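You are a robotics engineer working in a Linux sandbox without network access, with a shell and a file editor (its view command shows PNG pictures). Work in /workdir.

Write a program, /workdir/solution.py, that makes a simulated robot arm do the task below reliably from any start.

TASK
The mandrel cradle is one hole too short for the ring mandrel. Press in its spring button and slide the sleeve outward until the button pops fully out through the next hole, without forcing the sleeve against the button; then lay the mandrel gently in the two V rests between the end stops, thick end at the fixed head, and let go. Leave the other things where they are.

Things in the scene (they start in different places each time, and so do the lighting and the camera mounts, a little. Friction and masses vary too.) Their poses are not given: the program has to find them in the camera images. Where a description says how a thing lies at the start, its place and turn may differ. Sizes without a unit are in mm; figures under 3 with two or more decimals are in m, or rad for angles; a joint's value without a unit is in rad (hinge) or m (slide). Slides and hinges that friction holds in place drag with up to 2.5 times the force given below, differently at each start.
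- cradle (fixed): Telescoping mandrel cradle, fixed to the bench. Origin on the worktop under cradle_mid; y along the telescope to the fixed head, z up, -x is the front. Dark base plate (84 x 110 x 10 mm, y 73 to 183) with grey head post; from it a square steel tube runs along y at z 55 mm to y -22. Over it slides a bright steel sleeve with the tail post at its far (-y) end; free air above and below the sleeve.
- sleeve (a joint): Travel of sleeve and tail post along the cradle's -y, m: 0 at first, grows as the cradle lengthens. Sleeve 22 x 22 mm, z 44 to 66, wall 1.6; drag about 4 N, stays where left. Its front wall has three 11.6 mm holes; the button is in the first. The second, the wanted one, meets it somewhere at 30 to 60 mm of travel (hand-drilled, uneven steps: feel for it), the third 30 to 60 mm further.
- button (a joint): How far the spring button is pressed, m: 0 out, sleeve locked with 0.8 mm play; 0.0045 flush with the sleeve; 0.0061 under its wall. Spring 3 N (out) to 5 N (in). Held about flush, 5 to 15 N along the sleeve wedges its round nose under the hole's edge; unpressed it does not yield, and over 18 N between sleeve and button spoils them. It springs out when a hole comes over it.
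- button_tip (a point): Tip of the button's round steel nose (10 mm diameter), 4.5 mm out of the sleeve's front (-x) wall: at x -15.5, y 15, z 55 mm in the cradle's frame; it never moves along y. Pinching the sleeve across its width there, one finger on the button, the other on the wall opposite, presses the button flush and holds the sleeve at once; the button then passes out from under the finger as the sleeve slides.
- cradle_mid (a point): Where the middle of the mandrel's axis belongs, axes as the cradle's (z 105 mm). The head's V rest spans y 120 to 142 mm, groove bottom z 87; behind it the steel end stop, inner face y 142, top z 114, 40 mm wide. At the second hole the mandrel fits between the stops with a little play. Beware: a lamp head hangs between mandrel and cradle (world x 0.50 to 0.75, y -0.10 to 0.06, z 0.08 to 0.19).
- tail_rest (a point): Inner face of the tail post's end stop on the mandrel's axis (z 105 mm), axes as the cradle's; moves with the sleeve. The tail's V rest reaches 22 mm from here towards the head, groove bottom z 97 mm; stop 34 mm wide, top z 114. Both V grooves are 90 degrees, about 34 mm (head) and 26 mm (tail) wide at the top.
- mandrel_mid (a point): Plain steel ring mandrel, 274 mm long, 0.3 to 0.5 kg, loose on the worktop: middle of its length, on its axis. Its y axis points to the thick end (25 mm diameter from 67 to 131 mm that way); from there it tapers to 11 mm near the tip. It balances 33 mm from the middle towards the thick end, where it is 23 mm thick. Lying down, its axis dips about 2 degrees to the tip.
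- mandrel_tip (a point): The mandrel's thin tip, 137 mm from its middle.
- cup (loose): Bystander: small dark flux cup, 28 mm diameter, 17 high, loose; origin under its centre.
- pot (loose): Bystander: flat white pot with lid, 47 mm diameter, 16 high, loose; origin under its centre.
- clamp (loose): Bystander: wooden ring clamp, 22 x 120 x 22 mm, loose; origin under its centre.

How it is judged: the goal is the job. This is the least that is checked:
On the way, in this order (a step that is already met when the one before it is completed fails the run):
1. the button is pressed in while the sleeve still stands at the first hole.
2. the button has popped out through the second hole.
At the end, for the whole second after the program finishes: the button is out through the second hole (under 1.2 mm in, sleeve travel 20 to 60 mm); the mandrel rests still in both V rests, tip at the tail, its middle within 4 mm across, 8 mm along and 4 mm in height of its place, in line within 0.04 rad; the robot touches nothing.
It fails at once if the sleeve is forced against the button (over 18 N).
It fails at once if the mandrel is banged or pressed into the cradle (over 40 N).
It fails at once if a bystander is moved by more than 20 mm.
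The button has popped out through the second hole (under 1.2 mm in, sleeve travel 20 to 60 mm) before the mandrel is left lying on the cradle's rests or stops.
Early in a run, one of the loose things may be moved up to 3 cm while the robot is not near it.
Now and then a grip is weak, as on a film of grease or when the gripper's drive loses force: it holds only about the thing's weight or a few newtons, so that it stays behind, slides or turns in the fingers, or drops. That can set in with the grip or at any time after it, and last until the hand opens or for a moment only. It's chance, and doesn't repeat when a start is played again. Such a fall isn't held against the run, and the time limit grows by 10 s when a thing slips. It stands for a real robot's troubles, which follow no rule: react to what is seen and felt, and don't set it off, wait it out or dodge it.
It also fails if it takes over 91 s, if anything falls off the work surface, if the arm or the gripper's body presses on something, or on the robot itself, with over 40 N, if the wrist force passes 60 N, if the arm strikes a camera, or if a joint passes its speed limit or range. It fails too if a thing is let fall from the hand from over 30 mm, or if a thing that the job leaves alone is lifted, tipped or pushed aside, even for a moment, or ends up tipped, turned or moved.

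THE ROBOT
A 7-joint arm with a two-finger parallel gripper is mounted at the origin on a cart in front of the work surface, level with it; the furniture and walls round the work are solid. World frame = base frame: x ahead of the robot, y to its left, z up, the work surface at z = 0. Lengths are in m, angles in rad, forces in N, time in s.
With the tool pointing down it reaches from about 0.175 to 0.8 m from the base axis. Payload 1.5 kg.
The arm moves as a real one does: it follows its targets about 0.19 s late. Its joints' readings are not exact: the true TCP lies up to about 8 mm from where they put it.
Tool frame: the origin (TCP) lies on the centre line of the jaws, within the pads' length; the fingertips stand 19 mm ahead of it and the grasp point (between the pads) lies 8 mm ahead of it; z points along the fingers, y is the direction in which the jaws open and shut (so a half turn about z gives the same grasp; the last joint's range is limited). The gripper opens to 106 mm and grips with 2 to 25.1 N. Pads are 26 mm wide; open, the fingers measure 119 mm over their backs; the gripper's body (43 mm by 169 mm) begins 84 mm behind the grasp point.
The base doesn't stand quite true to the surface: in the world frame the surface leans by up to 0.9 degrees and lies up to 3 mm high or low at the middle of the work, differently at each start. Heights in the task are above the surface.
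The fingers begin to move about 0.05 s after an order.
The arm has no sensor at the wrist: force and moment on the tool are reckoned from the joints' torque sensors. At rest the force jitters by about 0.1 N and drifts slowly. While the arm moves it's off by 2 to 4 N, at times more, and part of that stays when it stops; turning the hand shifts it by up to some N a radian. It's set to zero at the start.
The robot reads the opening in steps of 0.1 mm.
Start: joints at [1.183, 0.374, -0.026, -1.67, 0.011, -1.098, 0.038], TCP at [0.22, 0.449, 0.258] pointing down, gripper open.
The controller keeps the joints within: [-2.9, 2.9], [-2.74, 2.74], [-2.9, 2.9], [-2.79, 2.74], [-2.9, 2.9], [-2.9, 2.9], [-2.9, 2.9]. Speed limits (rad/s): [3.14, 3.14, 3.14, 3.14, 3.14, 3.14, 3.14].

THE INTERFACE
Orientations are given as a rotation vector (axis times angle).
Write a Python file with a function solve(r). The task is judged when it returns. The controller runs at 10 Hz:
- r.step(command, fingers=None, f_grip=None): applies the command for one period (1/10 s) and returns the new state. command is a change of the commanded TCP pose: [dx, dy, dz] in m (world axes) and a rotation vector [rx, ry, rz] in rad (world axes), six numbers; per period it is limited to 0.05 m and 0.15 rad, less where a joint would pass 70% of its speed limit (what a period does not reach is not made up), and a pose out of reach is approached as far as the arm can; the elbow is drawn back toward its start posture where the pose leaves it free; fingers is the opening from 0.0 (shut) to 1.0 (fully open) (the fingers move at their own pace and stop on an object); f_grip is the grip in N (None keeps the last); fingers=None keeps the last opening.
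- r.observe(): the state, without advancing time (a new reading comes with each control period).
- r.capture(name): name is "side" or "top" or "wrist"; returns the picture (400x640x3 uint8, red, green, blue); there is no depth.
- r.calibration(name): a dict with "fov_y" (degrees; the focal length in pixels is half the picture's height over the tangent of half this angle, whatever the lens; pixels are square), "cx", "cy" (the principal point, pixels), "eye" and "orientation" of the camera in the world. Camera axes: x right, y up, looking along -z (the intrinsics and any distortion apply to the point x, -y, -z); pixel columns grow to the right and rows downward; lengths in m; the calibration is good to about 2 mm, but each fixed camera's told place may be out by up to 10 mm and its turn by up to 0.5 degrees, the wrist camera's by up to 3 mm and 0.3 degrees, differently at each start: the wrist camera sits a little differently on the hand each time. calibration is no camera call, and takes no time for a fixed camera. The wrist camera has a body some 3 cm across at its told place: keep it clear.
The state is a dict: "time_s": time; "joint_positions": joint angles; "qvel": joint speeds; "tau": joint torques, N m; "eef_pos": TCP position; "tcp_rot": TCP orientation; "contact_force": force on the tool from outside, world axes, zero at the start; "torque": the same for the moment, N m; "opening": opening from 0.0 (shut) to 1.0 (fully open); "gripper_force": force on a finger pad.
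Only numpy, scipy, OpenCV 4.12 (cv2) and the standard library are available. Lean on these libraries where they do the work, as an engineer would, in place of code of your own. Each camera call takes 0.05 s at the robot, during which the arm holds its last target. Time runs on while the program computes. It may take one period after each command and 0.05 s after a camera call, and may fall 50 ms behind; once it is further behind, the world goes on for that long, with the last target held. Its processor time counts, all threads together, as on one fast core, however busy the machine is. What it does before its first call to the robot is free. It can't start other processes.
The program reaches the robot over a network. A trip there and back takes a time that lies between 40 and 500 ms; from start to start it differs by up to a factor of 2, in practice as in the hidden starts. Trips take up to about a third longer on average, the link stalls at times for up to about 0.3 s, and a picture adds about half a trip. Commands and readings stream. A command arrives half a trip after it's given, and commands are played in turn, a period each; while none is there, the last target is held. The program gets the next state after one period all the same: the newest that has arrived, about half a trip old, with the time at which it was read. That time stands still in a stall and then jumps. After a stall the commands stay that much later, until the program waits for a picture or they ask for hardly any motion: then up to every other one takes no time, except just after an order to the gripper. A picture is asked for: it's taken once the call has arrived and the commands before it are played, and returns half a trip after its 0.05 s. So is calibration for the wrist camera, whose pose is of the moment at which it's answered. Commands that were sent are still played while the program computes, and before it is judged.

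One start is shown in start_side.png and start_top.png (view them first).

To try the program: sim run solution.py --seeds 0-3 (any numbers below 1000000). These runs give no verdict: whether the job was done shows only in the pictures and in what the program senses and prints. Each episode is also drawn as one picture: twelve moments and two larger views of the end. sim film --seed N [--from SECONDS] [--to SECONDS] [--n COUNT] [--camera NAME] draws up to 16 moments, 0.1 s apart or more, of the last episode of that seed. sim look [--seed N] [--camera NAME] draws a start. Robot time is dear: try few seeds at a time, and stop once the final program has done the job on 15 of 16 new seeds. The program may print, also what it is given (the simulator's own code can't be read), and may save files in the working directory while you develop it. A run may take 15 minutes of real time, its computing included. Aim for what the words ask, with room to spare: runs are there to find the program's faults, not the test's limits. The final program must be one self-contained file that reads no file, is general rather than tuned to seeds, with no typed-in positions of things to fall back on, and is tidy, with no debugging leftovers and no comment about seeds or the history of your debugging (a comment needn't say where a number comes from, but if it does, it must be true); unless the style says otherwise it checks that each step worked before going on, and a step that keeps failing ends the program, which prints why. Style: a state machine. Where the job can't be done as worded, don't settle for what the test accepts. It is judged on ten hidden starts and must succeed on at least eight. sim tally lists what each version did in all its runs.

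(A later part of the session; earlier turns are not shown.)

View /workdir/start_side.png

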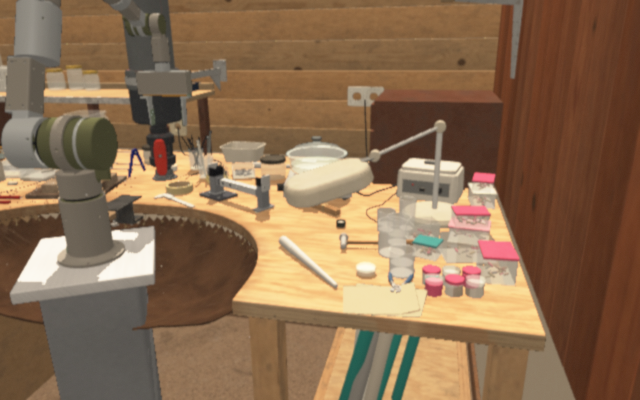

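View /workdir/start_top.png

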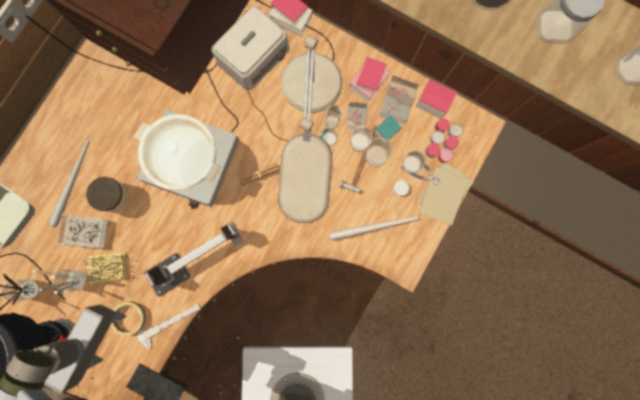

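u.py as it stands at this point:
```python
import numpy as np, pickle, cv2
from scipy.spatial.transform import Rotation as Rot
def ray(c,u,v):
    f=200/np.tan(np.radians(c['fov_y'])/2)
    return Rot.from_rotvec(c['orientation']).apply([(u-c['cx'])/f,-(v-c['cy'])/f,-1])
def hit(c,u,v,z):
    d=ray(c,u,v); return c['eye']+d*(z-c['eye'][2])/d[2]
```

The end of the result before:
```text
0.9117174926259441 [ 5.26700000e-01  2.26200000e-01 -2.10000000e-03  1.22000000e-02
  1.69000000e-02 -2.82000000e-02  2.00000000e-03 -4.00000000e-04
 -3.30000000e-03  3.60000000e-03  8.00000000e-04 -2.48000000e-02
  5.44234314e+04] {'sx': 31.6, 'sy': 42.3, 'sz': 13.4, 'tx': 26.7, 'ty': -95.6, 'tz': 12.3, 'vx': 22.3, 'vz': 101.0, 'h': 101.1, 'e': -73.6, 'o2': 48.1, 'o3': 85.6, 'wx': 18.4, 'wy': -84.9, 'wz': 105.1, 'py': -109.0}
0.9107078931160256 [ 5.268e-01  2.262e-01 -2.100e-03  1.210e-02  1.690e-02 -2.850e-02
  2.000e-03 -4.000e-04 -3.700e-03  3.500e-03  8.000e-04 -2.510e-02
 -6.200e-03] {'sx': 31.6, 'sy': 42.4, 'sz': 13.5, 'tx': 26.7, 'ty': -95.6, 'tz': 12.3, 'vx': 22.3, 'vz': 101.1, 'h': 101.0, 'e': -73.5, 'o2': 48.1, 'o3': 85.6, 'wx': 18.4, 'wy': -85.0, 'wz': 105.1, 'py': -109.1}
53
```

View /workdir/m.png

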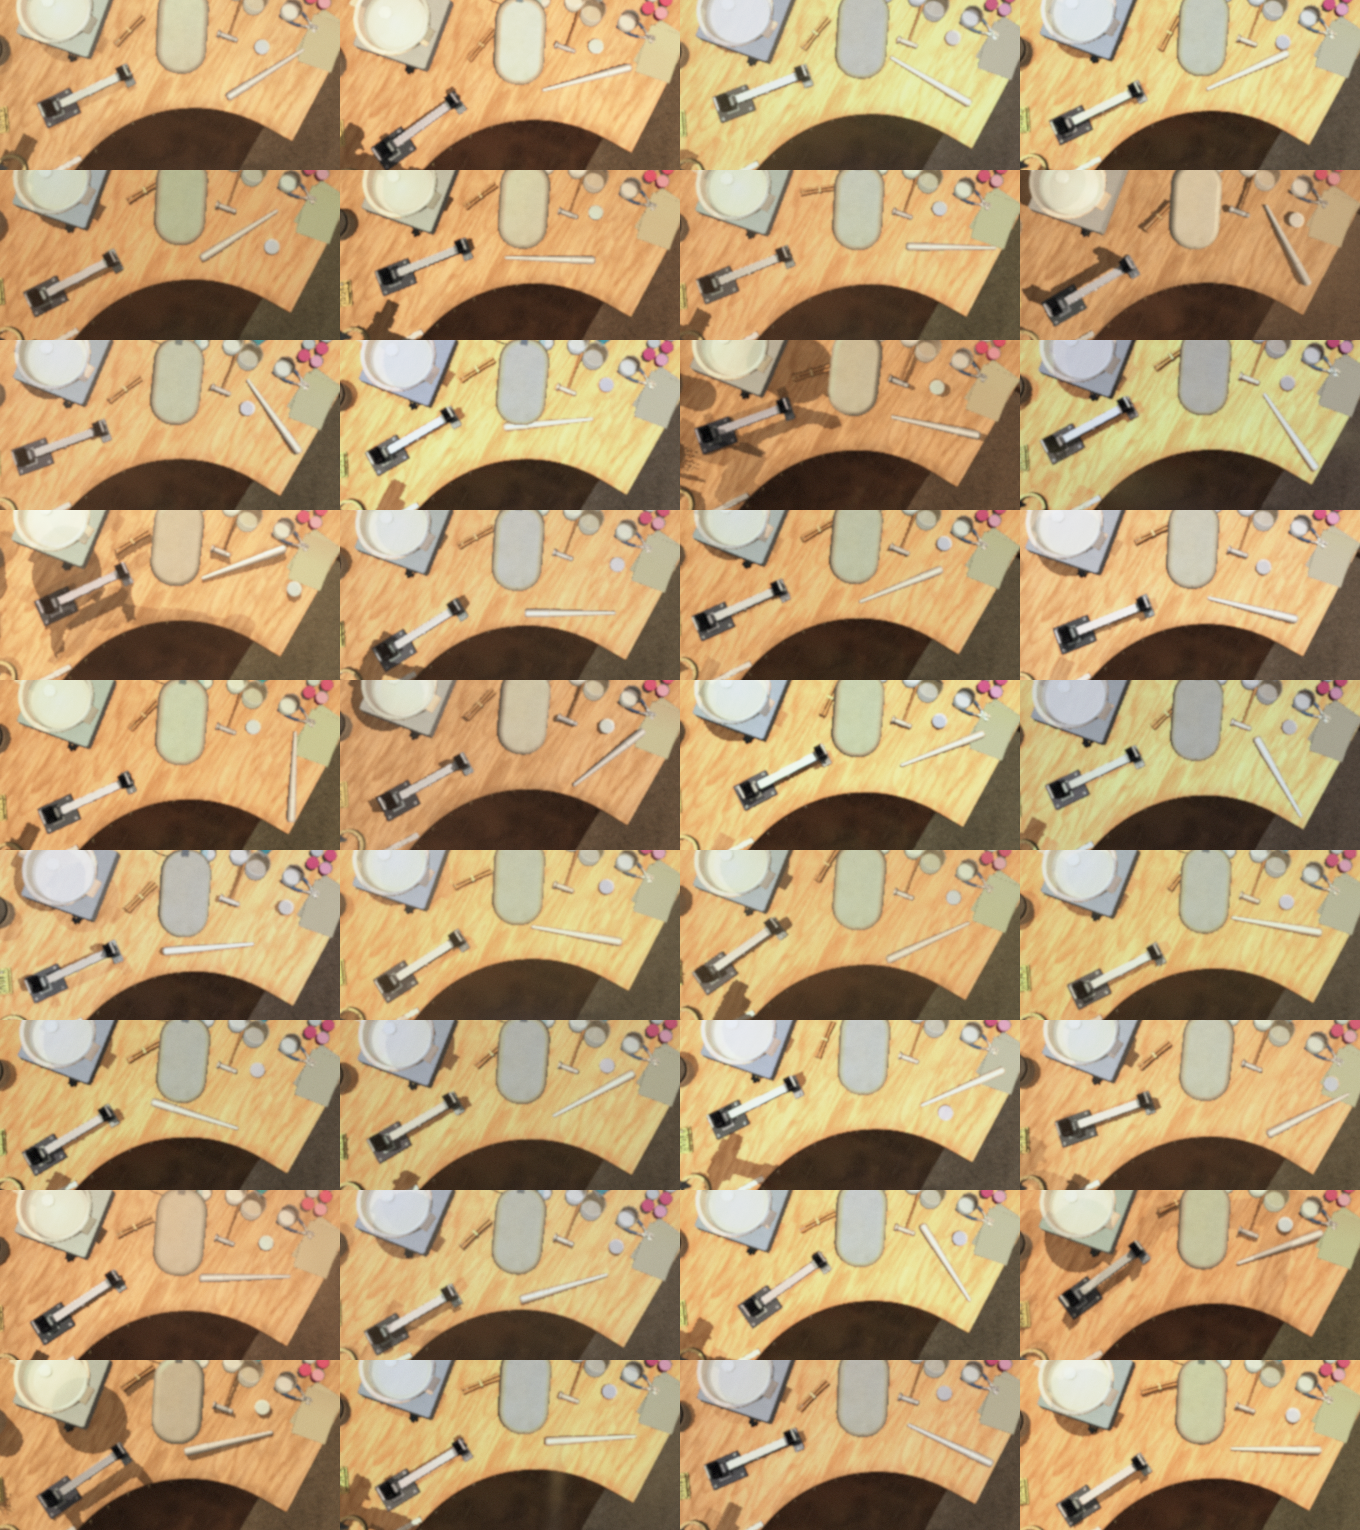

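```bash
cd /workdir; cat > ba2.py <<'E'
exec(open('ba.py').read().split('def res')[0])
def res(x):
    P=pts(dict(zip(names,x[24:]))); r=[]
    for j,(i,((x0,y0,X,Y),o)) in enumerate(obs.items()):
        R=Rot.from_rotvec(x[6*j+3:6*j+6])*Rot.from_euler('z',.645); c=out[i][1]
        for n,(u,v) in o.items():
            q=proj(c,R.apply(np.array(P[n])/1e3)+x[6*j:6*j+3])[0]
            r+=list(q-[x0+(u-X)/4-.5,y0+(v-Y)/4-.5])
    return np.r_[r]
s=least_squares(res,np.r_[[.5187,.2217,0,0,0,0]*4,list(names.values())],x_scale='jac',loss='soft_l1',f_scale=.3)
print(np.std(s.fun),np.round(s.x[:24].reshape(4,6),4),dict(zip(names,np.round(s.x[24:],1).tolist())),sep='\n')
k=0
for i,(_,o) in obs.items():
    for n in o:
        if np.abs(s.fun[k:k+2]).max()>.6: print(i,n,np.round(s.fun[k:k+2],1))
        k+=2
E
python3 ba2.py
```

View /workdir/pics/film_2_1.png

```text
0.3267839237604601
[[ 5.257e-01  2.265e-01 -3.200e-03  4.100e-03  2.120e-02 -3.600e-03]
 [ 5.277e-01  2.248e-01 -3.100e-03 -5.000e-04  2.130e-02 -5.900e-03]
 [ 5.237e-01  2.310e-01 -3.300e-03  8.900e-03  1.610e-02 -2.900e-03]
 [ 5.252e-01  2.290e-01 -3.300e-03  4.700e-03  1.730e-02 -2.900e-03]]
{'sx': 32.1, 'sy': 43.1, 'sz': 13.1, 'tx': 27.2, 'ty': -98.6, 'tz': 12.7, 'vx': 22.8, 'vz': 101.6, 'h': 101.0, 'e': -76.8, 'o2': 48.0, 'o3': 86.2, 'wx': 18.7, 'wy': -88.5, 'wz': 105.8, 'py': -113.0}
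4 eL [0.6 0. ]
4 o3 [-0.7  0. ]
6 eL [-0.7 -0.1]
6 vFR [-0.6  0.4]
6 wFR [1.2 0.3]
6 pR [-0.7  1.1]
7 eR [-0.1 -0.7]
7 eL [ 0.9 -0. ]
7 vBR [ 0.9 -0.3]
7 wBR [-0.7 -0.2]
```

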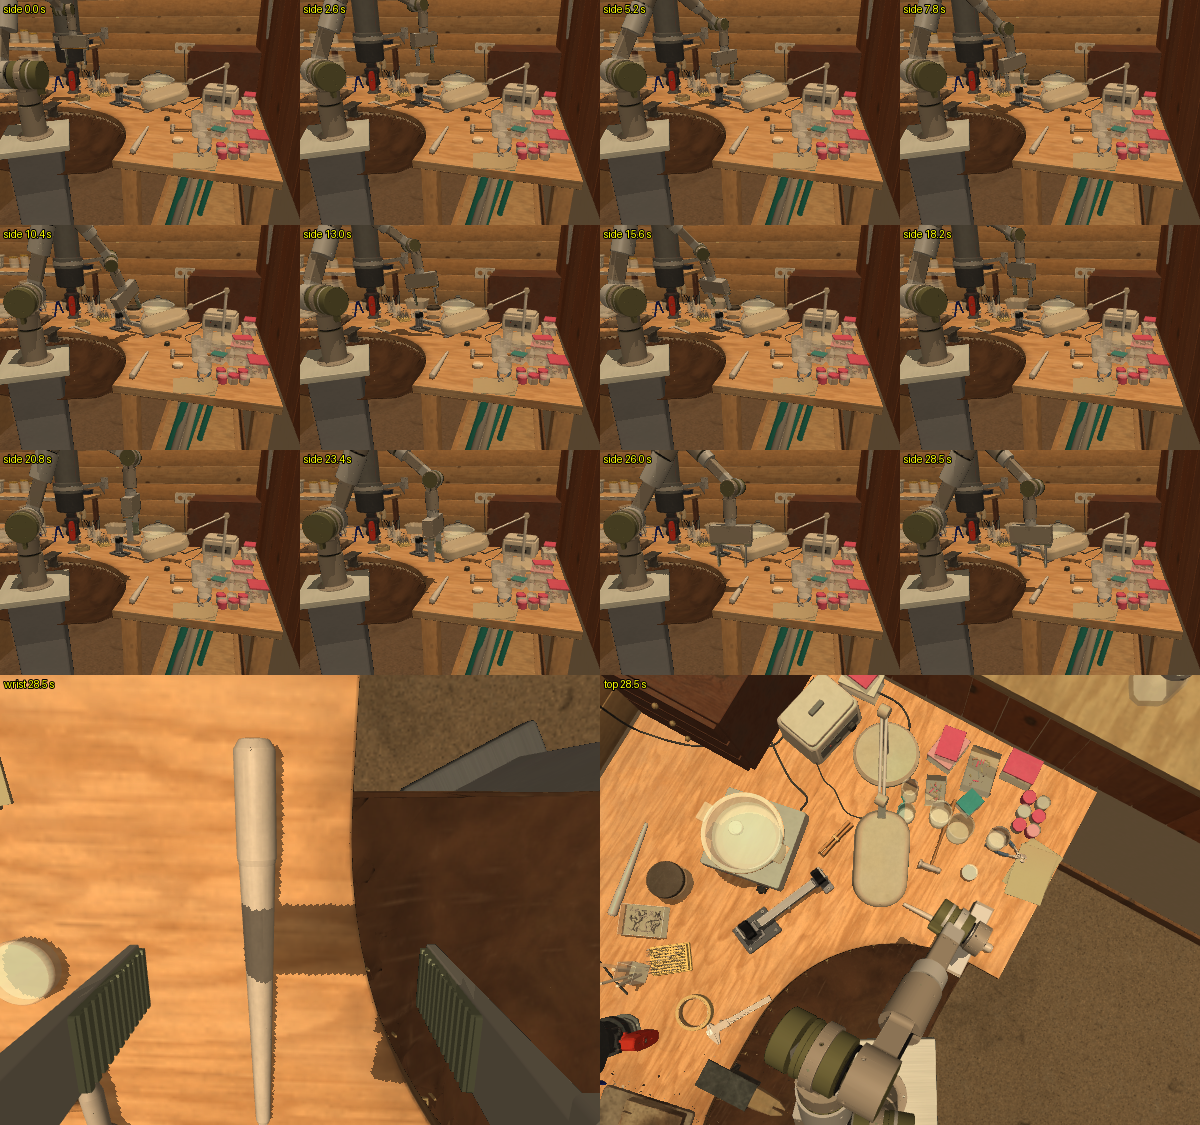

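```bash
cd /workdir; cat > p2.py <<'E'
import numpy as np, pickle
from scipy.spatial.transform import Rotation as Rot
def down(yaw): return Rot.from_euler('z',yaw)*Rot.from_euler('x',np.pi)
def solve(r):
    s=r.observe(); st=dict(p=s['eef_pos'].copy(),R=Rot.from_rotvec(s['tcp_rot']))
    log=[];out=[]
    yaw=.645-.0036; C=Rot.from_euler('z',yaw); o=np.array([.5269,.2263,-.003])
    W=lambda *p:o+C.apply(p)
    def step(d=np.zeros(3),tag=None,**k):
        s=r.step(np.r_[d,0,0,0],**k); st['p']=st['p']+d; log.append(s)
        if tag: print(tag,round(s['time_s'],2),'cmd',np.round(C.inv().apply(st['p']-o)*1e3,1),'at',np.round(C.inv().apply(s['eef_pos']-o)*1e3,2),'F',np.round(C.inv().apply(s['contact_force']),1),'M',np.round(C.inv().apply(s['torque']),2),'op',round(s['opening']*106,1),round(s['gripper_force'],1))
        return s
    def go(p,R,v=0.25,w=1.0,sync=True,**kw):
        dp=np.array(p)-st['p']; dr=(R*st['R'].inv()).as_rotvec()
        n=int(max(np.linalg.norm(dp)/v,np.linalg.norm(dr)/w,0.3)*15)+1
        k=np.diff((1-np.cos(np.linspace(0,np.pi,n+1)))/2)
        for a in k: log.append(r.step(np.r_[dp*a,dr*a],**kw))
        st['p']=np.array(p); st['R']=R
        for i in range(8): s=step()
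        if sync: st['p']=s['eef_pos'].copy(); st['R']=Rot.from_rotvec(s['tcp_rot'])
    def snap():
        im=r.capture('wrist'); c=r.calibration('wrist'); s=step(tag='snap'); out.append((im,c,s))
    D=down(yaw+np.pi/2)
    go(W(0,.04,.2),D); snap()
    go(W(0,.015,.11),D,fingers=.45); snap()
    go(W(0,.015,.063),D,v=.08); snap()
    for i in range(14): step(tag='close',fingers=0,f_grip=12)
    for sg in (1,-1,-1,1):
        step(C.apply([sg*.0007,0,0]))
        for i in range(6): step()
        step(tag='lat')
    snap()
    F0=C.inv().apply(log[-1]['contact_force'])
    for i in range(90):
        s=step(C.apply([0,-.0005 if i<20 or i>34 else -.0012,0]),tag='slide')
        if (C.inv().apply(s['contact_force'])-F0)[1]>17: break
        if C.inv().apply(st['p']-o)[1]<.015-.038: break
    for i in range(8): step(tag='hold')
    snap()
    for i in range(8): step(tag='open',fingers=.45)
    snap()
    go(W(0,-.02,.22),D); snap()
    go([.42,-.22,.22],down(np.radians(-118)))
    go([.42,-.22,.14],down(np.radians(-118))); snap()
    go([.435,-.215,.06],down(np.radians(-118))); snap()
    pickle.dump((out,log),open('/workdir/d/p2.pkl','wb'))
E
sim run p2.py --seeds 1; python3 -c "
from u import *
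out,log=pickle.load(open('d/p2.pkl','rb'))
ims=[o[0][:,:,::-1] for o in out]; ims.append(ims[0]*0)
cv2.imwrite('m.png',np.vstack([np.hstack(ims[i*2:i*2+2]) for i in range(5)]))
"
```

View /workdir/m.png

```text
seed 1: stopped at 29.55 s: the arm or the gripper's body pressed on something with over 40 N (arm forearm on bench_top_c2) (29.55 s)
  peaks (forces smoothed over 0.04 s; joint_speed as a share of its limit): {'wrist_N': 12.42, 'joint_speed': 0.7}
  printed:
    snap 3.36 cmd [  3.4  40.5 202.6] at [  3.47  40.56 202.54] F [ 3.3  4.2 -1.1] M [ 0.01 -0.05 -0.17] op 106.0 0.0
    snap 5.28 cmd [  0.   14.7 110.2] at [ -0.37  15.11 109.74] F [3.6 2.6 0.5] M [ 0.11 -0.11 -0.23] op 47.8 0.0
    snap 7.48 cmd [-0.3 15.4 62.7] at [-0.17 15.35 62.68] F [3.8 2.4 0.5] M [ 0.1  -0.11 -0.25] op 47.8 0.0
    close 7.58 cmd [-0.3 15.4 62.7] at [-0.09 15.33 62.71] F [3.6 2.3 0.6] M [ 0.1  -0.1  -0.25] op 47.8 0.0
    close 7.69 cmd [-0.3 15.4 62.7] at [1.000e-02 1.530e+01 6.278e+01] F [3.9 2.2 0.3] M [ 0.09 -0.11 -0.26] op 46.1 0.0
    close 7.78 cmd [-0.3 15.4 62.7] at [ 0.08 15.3  62.85] F [3.9 1.9 0.7] M [ 0.13 -0.13 -0.28] op 30.5 0.0
    close 7.85 cmd [-0.3 15.4 62.7] at [ 2.12 15.31 62.83] F [5.5 2.6 1.8] M [ 0.07 -0.31 -0.28] op 22.1 12.0
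    close 7.95 cmd [-0.3 15.4 62.7] at [ 2.1  15.31 62.85] F [ 6.8  0.9 -3.4] M [-0.09 -0.65 -0.28] op 22.1 12.0
    close 8.08 cmd [-0.3 15.4 62.7] at [ 2.1  15.3  62.85] F [ 7.8  0.7 -3.7] M [-0.1  -0.82 -0.3 ] op 22.1 12.0
    close 8.18 cmd [-0.3 15.4 62.7] at [ 2.09 15.31 62.85] F [ 8.7  0.5 -4.7] M [-0.1  -0.94 -0.32] op 22.2 12.0
    close 8.29 cmd [-0.3 15.4 62.7] at [ 2.09 15.3  62.85] F [ 8.7  0.7 -4.7] M [-0.12 -0.97 -0.3 ] op 22.2 12.0
    close 8.38 cmd [-0.3 15.4 62.7] at [ 2.09 15.31 62.85] F [ 8.6  0.7 -4.5] M [-0.11 -0.98 -0.31] op 22.2 12.0
    close 8.48 cmd [-0.3 15.4 62.7] at [ 2.09 15.3  62.85] F [ 8.8  0.6 -4.4] M [-0.11 -0.99 -0.31] op 22.2 12.0
    close 8.57 cmd [-0.3 15.4 62.7] at [ 2.09 15.31 62.85] F [ 8.7  0.7 -4.3] M [-0.12 -1.01 -0.3 ] op 22.2 12.0
    close 8.69 cmd [-0.3 15.4 62.7] at [ 2.09 15.3  62.85] F [ 8.6  0.7 -4.3] M [-0.1  -0.99 -0.31] op 22.2 12.0
    close 8.78 cmd [-0.3 15.4 62.7] at [ 2.09 15.31 62.85] F [ 8.6  0.7 -4.5] M [-0.11 -0.99 -0.31] op 22.2 12.0
    close 8.88 cmd [-0.3 15.4 62.7] at [ 2.09 15.31 62.85] F [ 8.6  0.8 -4.2] M [-0.11 -0.98 -0.3 ] op 22.2 12.0
    lat 9.68 cmd [ 0.4 15.4 62.7] at [ 2.11 15.31 62.84] F [ 8.1  1.1 -3.6] M [-0.05 -0.93 -0.31] op 22.1 12.0
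    lat 10.49 cmd [-0.3 15.4 62.7] at [ 2.1  15.3  62.84] F [ 8.6  0.9 -4.5] M [-0.07 -1.04 -0.31] op 22.1 12.0
    lat 11.29 cmd [-1.  15.4 62.7] at [ 2.09 15.3  62.84] F [ 9.3  0.4 -4.6] M [-0.11 -1.03 -0.34] op 22.2 12.0
    lat 12.08 cmd [-0.3 15.4 62.7] at [ 2.09 15.31 62.84] F [ 9.3  0.  -4.7] M [-0.13 -1.06 -0.34] op 22.2 12.0
    snap 12.6 cmd [-0.3 15.4 62.7] at [ 2.09 15.31 62.84] F [ 9.3  0.2 -4.4] M [-0.12 -1.08 -0.34] op 22.2 12.0
    slide 12.68 cmd [-0.3 14.9 62.7] at [ 2.09 15.31 62.84] F [ 9.4  0.2 -4.4] M [-0.13 -1.07 -0.32] op 22.2 12.0
    slide 12.78 cmd [-0.3 14.4 62.7] at [ 2.09 15.31 62.84] F [ 9.4  0.4 -4.4] M [-0.13 -1.08 -0.32] op 22.2 12.0
    slide 12.9 cmd [-0.3 13.9 62.7] at [ 2.09 15.3  62.84] F [ 9.3  0.4 -4.3] M [-0.11 -1.05 -0.33] op 22.2 12.0
    slide 13.0 cmd [-0.3 13.4 62.7] at [ 2.09 15.3  62.84] F [ 9.   0.1 -4.2] M [-0.1  -1.05 -0.34] op 22.2 12.0
    slide 13.08 cmd [-0.3 12.9 62.7] at [ 2.1  15.3  62.84] F [ 9.   0.4 -4. ] M [-0.08 -1.03 -0.36] op 22.2 12.0
    slide 13.18 cmd [-0.3 12.4 62.7] at [ 2.1  15.3  62.84] F [ 8.7  0.9 -3.8] M [ 0.03 -1.01 -0.35] op 22.2 12.0
    slide 13.29 cmd [-0.3 11.9 62.7] at [ 2.1  15.29 62.84] F [ 8.8  1.7 -3.3] M [ 0.13 -1.01 -0.37] op 22.2 12.0
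    slide 13.4 cmd [-0.3 11.4 62.7] at [ 2.1  15.28 62.84] F [ 8.7  2.1 -2.7] M [ 0.26 -0.97 -0.35] op 22.2 12.0
    slide 13.47 cmd [-0.3 10.9 62.7] at [ 2.11 15.27 62.84] F [ 9.   2.7 -2.5] M [ 0.34 -0.98 -0.36] op 22.2 12.0
    slide 13.57 cmd [-0.3 10.4 62.7] at [ 2.11 15.26 62.84] F [ 8.9  3.3 -2.3] M [ 0.44 -0.98 -0.38] op 22.2 12.0
    slide 13.69 cmd [-0.3  9.9 62.7] at [ 2.11 15.25 62.84] F [ 8.9  4.2 -2. ] M [ 0.57 -0.93 -0.35] op 22.2 12.0
    slide 13.79 cmd [-0.3  9.4 62.7] at [ 2.11 15.25 62.84] F [ 9.1  4.8 -2.2] M [ 0.63 -0.9  -0.38] op 22.2 12.0
    slide 13.88 cmd [-0.3  8.9 62.7] at [ 2.11 15.24 62.83] F [ 8.9  5.3 -1.8] M [ 0.71 -0.89 -0.37] op 22.2 12.0
    slide 14.0 cmd [-0.3  8.4 62.7] at [ 2.12 15.23 62.83] F [ 8.9  5.9 -1.5] M [ 0.79 -0.85 -0.38] op 22.2 12.0
    slide 14.07 cmd [-0.3  7.9 62.7] at [ 2.12 15.23 62.84] F [ 8.8  6.5 -1.1] M [ 0.83 -0.84 -0.37] op 22.2 12.0
    slide 14.19 cmd [-0.3  7.4 62.7] at [ 2.12 15.22 62.83] F [ 8.7  6.9 -0.7] M [ 0.95 -0.81 -0.39] op 22.2 12.0
    slide 14.29 cmd [-0.3  6.9 62.7] at [ 2.13 15.2  62.83] F [ 8.7  7.7 -0.3] M [ 1.03 -0.79 -0.37] op 22.2 12.0
    slide 14.4 cmd [-0.3  6.4 62.7] at [ 2.13 15.17 62.83] F [ 8.1  8.2 -0.2] M [ 1.09 -0.74 -0.36] op 22.2 12.0
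    slide 14.47 cmd [-0.3  5.9 62.7] at [ 2.13 15.15 62.83] F [ 8.   8.6 -0.2] M [ 1.14 -0.72 -0.36] op 22.2 12.0
    slide 14.57 cmd [-0.3  5.4 62.7] at [ 2.14 15.12 62.83] F [8.1 9.1 0.1] M [ 1.21 -0.7  -0.38] op 22.2 12.0
    slide 14.68 cmd [-0.3  4.2 62.7] at [ 2.14 15.1  62.83] F [8.1 9.7 0.5] M [ 1.31 -0.67 -0.39] op 22.2 12.0
    slide 14.8 cmd [-0.3  3.  62.7] at [ 2.15 15.06 62.83] F [ 7.9 10.3  0.8] M [ 1.41 -0.66 -0.39] op 22.2 12.0
    slide 14.88 cmd [-0.3  1.8 62.7] at [ 2.15 15.04 62.82] F [ 8.  10.8  1.1] M [ 1.48 -0.64 -0.4 ] op 22.2 12.0
    slide 14.98 cmd [-0.3  0.6 62.7] at [ 2.15 14.98 62.82] F [ 7.6 11.8  2. ] M [ 1.66 -0.59 -0.38] op 22.2 12.0
    slide 15.09 cmd [-0.3 -0.6 62.7] at [ 2.16 14.   62.81] F [ 6.9 11.   2. ] M [ 1.62 -0.57 -0.35] op 22.2 12.0
    slide 15.2 cmd [-0.3 -1.8 62.7] at [ 2.17 12.87 62.8 ] F [ 6.8 11.7  2.3] M [ 1.75 -0.56 -0.31] op 22.2 12.0
    slide 15.28 cmd [-0.3 -3.  62.7] at [ 2.17 12.84 62.8 ] F [ 6.5 12.9  2.3] M [ 1.84 -0.5  -0.31] op 22.2 12.0
    slide 15.4 cmd [-0.3 -4.2 62.7] at [ 2.19 12.47 62.8 ] F [ 6.7 13.6  3.1] M [ 2.01 -0.41 -0.36] op 22.1 12.0
    slide 15.5 cmd [-0.3 -5.4 62.7] at [ 2.19 11.11 62.79] F [ 7.  11.   1.9] M [ 1.63 -0.43 -0.42] op 22.1 12.0
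    slide 15.53 cmd [-0.3 -6.6 62.7] at [ 2.19  9.6  62.78] F [ 7.3 10.3  0.1] M [ 1.27 -0.52 -0.39] op 22.1 12.0
    slide 15.7 cmd [-0.3 -7.8 62.7] at [ 2.2   4.33 62.75] F [ 6.7  8.3 -0.9] M [ 0.98 -0.65 -0.26] op 22.1 12.0
    slide 15.8 cmd [-0.3 -9.  62.7] at [ 2.2   3.14 62.74] F [ 7.1  8.8 -1.2] M [ 0.98 -0.63 -0.27] op 22.1 12.0
    slide 15.88 cmd [ -0.3 -10.2  62.7] at [ 2.2   2.08 62.73] F [ 6.6  9.  -1.2] M [ 0.99 -0.64 -0.22] op 22.1 12.0
    slide 15.97 cmd [ -0.3 -11.4  62.7] at [ 2.2   1.08 62.72] F [ 6.7  9.4 -1.1] M [ 1.01 -0.65 -0.21] op 22.1 12.0
    slide 16.09 cmd [ -0.3 -12.6  62.7] at [ 2.21 -0.58 62.71] F [ 6.4  8.2 -0.3] M [ 1.07 -0.7  -0.21] op 22.1 12.0
    slide 16.19 cmd [ -0.3 -13.1  62.7] at [ 2.21 -1.84 62.7 ] F [ 6.7  8.5 -0.5] M [ 1.05 -0.7  -0.2 ] op 22.1 12.0
    slide 16.29 cmd [ -0.3 -13.6  62.7] at [ 2.22 -3.13 62.69] F [ 7.5  8.9 -0.6] M [ 1.07 -0.73 -0.26] op 22.1 12.0
    slide 16.4 cmd [ -0.3 -14.1  62.7] at [ 2.22 -4.51 62.68] F [ 7.  8. -1.] M [ 1.02 -0.73 -0.22] op 22.1 12.0
    slide 16.48 cmd [ -0.3 -14.6  62.7] at [ 2.22 -5.27 62.68] F [ 7.3  7.9 -1. ] M [ 0.99 -0.76 -0.27] op 22.1 12.0
    slide 16.57 cmd [ -0.3 -15.1  62.7] at [ 2.22 -5.67 62.68] F [ 7.4  8.5 -0.8] M [ 1.04 -0.75 -0.27] op 22.1 12.0
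    slide 16.68 cmd [ -0.3 -15.6  62.7] at [ 2.23 -6.28 62.67] F [ 7.3  8.8 -0.1] M [ 1.09 -0.76 -0.24] op 22.1 12.0
    slide 16.78 cmd [ -0.3 -16.1  62.7] at [ 2.23 -6.79 62.67] F [ 7.   8.4 -0.4] M [ 1.08 -0.75 -0.25] op 22.1 12.0
    slide 16.88 cmd [ -0.3 -16.6  62.7] at [ 2.23 -7.28 62.67] F [ 7.4  8.6 -0.6] M [ 1.06 -0.76 -0.26] op 22.1 12.0
    slide 17.0 cmd [ -0.3 -17.1  62.7] at [ 2.23 -7.86 62.66] F [ 7.1  8.9 -0.4] M [ 1.06 -0.74 -0.22] op 22.1 12.0
    slide 17.08 cmd [ -0.3 -17.6  62.7] at [ 2.24 -8.27 62.66] F [ 7.3  8.4 -0.3] M [ 1.07 -0.74 -0.26] op 22.1 12.0
    slide 17.19 cmd [ -0.3 -18.1  62.7] at [ 2.24 -8.81 62.65] F [ 8.   9.4 -0.5] M [ 1.08 -0.77 -0.29] op 22.1 12.0
    slide 17.3 cmd [ -0.3 -18.6  62.7] at [ 2.24 -9.34 62.65] F [ 7.6  9.1 -0.3] M [ 1.09 -0.76 -0.27] op 22.1 12.0
    slide 17.38 cmd [ -0.3 -19.1  62.7] at [ 2.24 -9.71 62.65] F [ 8.1  8.7 -1. ] M [ 1.03 -0.77 -0.32] op 22.1 12.0
    slide 17.5 cmd [ -0.3 -19.6  62.7] at [  2.24 -10.33  62.64] F [ 8.2  8.4 -0.9] M [ 1.04 -0.77 -0.33] op 22.1 12.0
    slide 17.59 cmd [ -0.3 -20.1  62.7] at [  2.25 -10.79  62.64] F [ 8.5  8.6 -0.6] M [ 1.06 -0.76 -0.34] op 22.1 12.0
    slide 17.68 cmd [ -0.3 -20.6  62.7] at [  2.25 -11.24  62.64] F [ 8.1  8.9 -1.3] M [ 1.01 -0.76 -0.32] op 22.1 12.0
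    slide 17.8 cmd [ -0.3 -21.1  62.7] at [  2.25 -11.86  62.63] F [ 8.5  9.6 -0.4] M [ 1.1  -0.79 -0.35] op 22.1 12.0
    slide 17.89 cmd [ -0.3 -21.6  62.7] at [  2.25 -12.62  62.63] F [ 9.1  8.8 -0.8] M [ 0.97 -0.81 -0.4 ] op 22.1 12.0
    slide 17.99 cmd [ -0.3 -22.1  62.7] at [  2.25 -13.99  62.62] F [ 8.1  7.6 -2. ] M [ 0.77 -0.81 -0.28] op 22.1 12.0
    slide 18.09 cmd [ -0.3 -22.6  62.7] at [  2.25 -16.08  62.61] F [ 8.9  4.5 -3.7] M [ 0.31 -0.93 -0.35] op 22.1 12.0
    slide 18.18 cmd [ -0.3 -23.1  62.7] at [  2.27 -17.14  62.6 ] F [ 8.7  3.8 -2.9] M [ 0.5  -0.97 -0.35] op 22.1 12.0
    hold 18.28 cmd [ -0.3 -23.1  62.7] at [  2.27 -17.15  62.59] F [ 8.6  4.1 -1.8] M [ 0.59 -0.93 -0.35] op 22.1 12.0
    hold 18.39 cmd [ -0.3 -23.1  62.7] at [  2.28 -17.16  62.6 ] F [ 8.5  4.8 -1.8] M [ 0.72 -0.92 -0.35] op 22.1 12.0
    hold 18.49 cmd [ -0.3 -23.1  62.7] at [  2.28 -17.16  62.6 ] F [ 8.2  5.7 -1.4] M [ 0.82 -0.9  -0.34] op 22.1 12.0
    hold 18.59 cmd [ -0.3 -23.1  62.7] at [  2.28 -17.17  62.6 ] F [ 8.2  5.9 -1.4] M [ 0.85 -0.89 -0.34] op 22.1 12.0
    hold 18.69 cmd [ -0.3 -23.1  62.7] at [  2.28 -17.17  62.59] F [ 8.4  5.7 -1.5] M [ 0.86 -0.89 -0.35] op 22.1 12.0
    hold 18.79 cmd [ -0.3 -23.1  62.7] at [  2.28 -17.17  62.6 ] F [ 8.1  5.7 -1.5] M [ 0.85 -0.88 -0.35] op 22.1 12.0
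    hold 18.88 cmd [ -0.3 -23.1  62.7] at [  2.28 -17.17  62.6 ] F [ 8.2  5.7 -1.5] M [ 0.86 -0.88 -0.35] op 22.1 12.0
    hold 19.0 cmd [ -0.3 -23.1  62.7] at [  2.28 -17.17  62.59] F [ 8.2  5.6 -1.4] M [ 0.87 -0.89 -0.35] op 22.1 12.0
    snap 19.5 cmd [ -0.3 -23.1  62.7] at [  2.28 -17.17  62.59] F [ 8.   5.7 -1.2] M [ 0.86 -0.88 -0.35] op 22.1 12.0
    open 19.61 cmd [ -0.3 -23.1  62.7] at [  2.28 -17.17  62.59] F [ 8.   5.6 -1.3] M [ 0.85 -0.89 -0.33] op 22.1 12.0
    open 19.71 cmd [ -0.3 -23.1  62.7] at [  2.21 -17.22  62.6 ] F [ 8.3  5.3 -1.6] M [ 0.69 -0.84 -0.33] op 22.5 1.8
    open 19.81 cmd [ -0.3 -23.1  62.7] at [ -1.87 -22.13  62.75] F [ 2.7  1.3 -0.5] M [-0.03 -0.05 -0.19] op 37.6 0.0
    open 19.91 cmd [ -0.3 -23.1  62.7] at [ -1.76 -23.23  62.91] F [ 3.4  1.7 -0.4] M [ 0.02 -0.08 -0.28] op 46.4 0.0
    open 20.0 cmd [ -0.3 -23.1  62.7] at [ -1.32 -23.16  62.79] F [ 3.5  1.9 -0.6] M [ 0.03 -0.06 -0.24] op 47.5 0.0
    open 20.09 cmd [ -0.3 -23.1  62.7] at [ -1.05 -23.91  62.87] F [ 2.9  1.8 -1. ] M [-0.04 -0.05 -0.16] op 47.6 0.0
    open 20.22 cmd [ -0.3 -23.1  62.7] at [ -0.83 -23.77  62.88] F [ 2.8  2.2 -0.4] M [ 0.03 -0.07 -0.16] op 47.8 0.0
    open 20.31 cmd [ -0.3 -23.1  62.7] at [ -0.89 -23.89  62.81] F [ 2.9  2.  -1.1] M [-0.03 -0.05 -0.18] op 47.8 0.0
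    snap 20.84 cmd [ -0.3 -23.1  62.7] at [ -0.69 -23.88  62.84] F [ 2.4  1.  -0.1] M [ 0.02 -0.06 -0.19] op 47.8 0.0
    snap 23.13 cmd [ 2.000e-01 -2.010e+01  2.199e+02] at [  0.28 -20.05 220.07] F [3.9 2.5 0.6] M [ 0.1  -0.11 -0.26] op 47.8 0.0
    snap 28.93 cmd [-350.9 -281.8  152.5] at [-350.72 -281.51  152.19] F [ 2.   5.4 -0.8] M [ 0.13 -0.12 -0.44] op 47.8 0.0
seed 1 drawn, picture: /workdir/pics/film_3_1.png
1 run
Traceback (most recent call last):
  File "<string>", line 3, in <module>
    out,log=pickle.load(open('d/p2.pkl','rb'))
                        ~~~~^^^^^^^^^^^^^^^^^
FileNotFoundError: [Errno 2] No such file or directory: 'd/p2.pkl'
```

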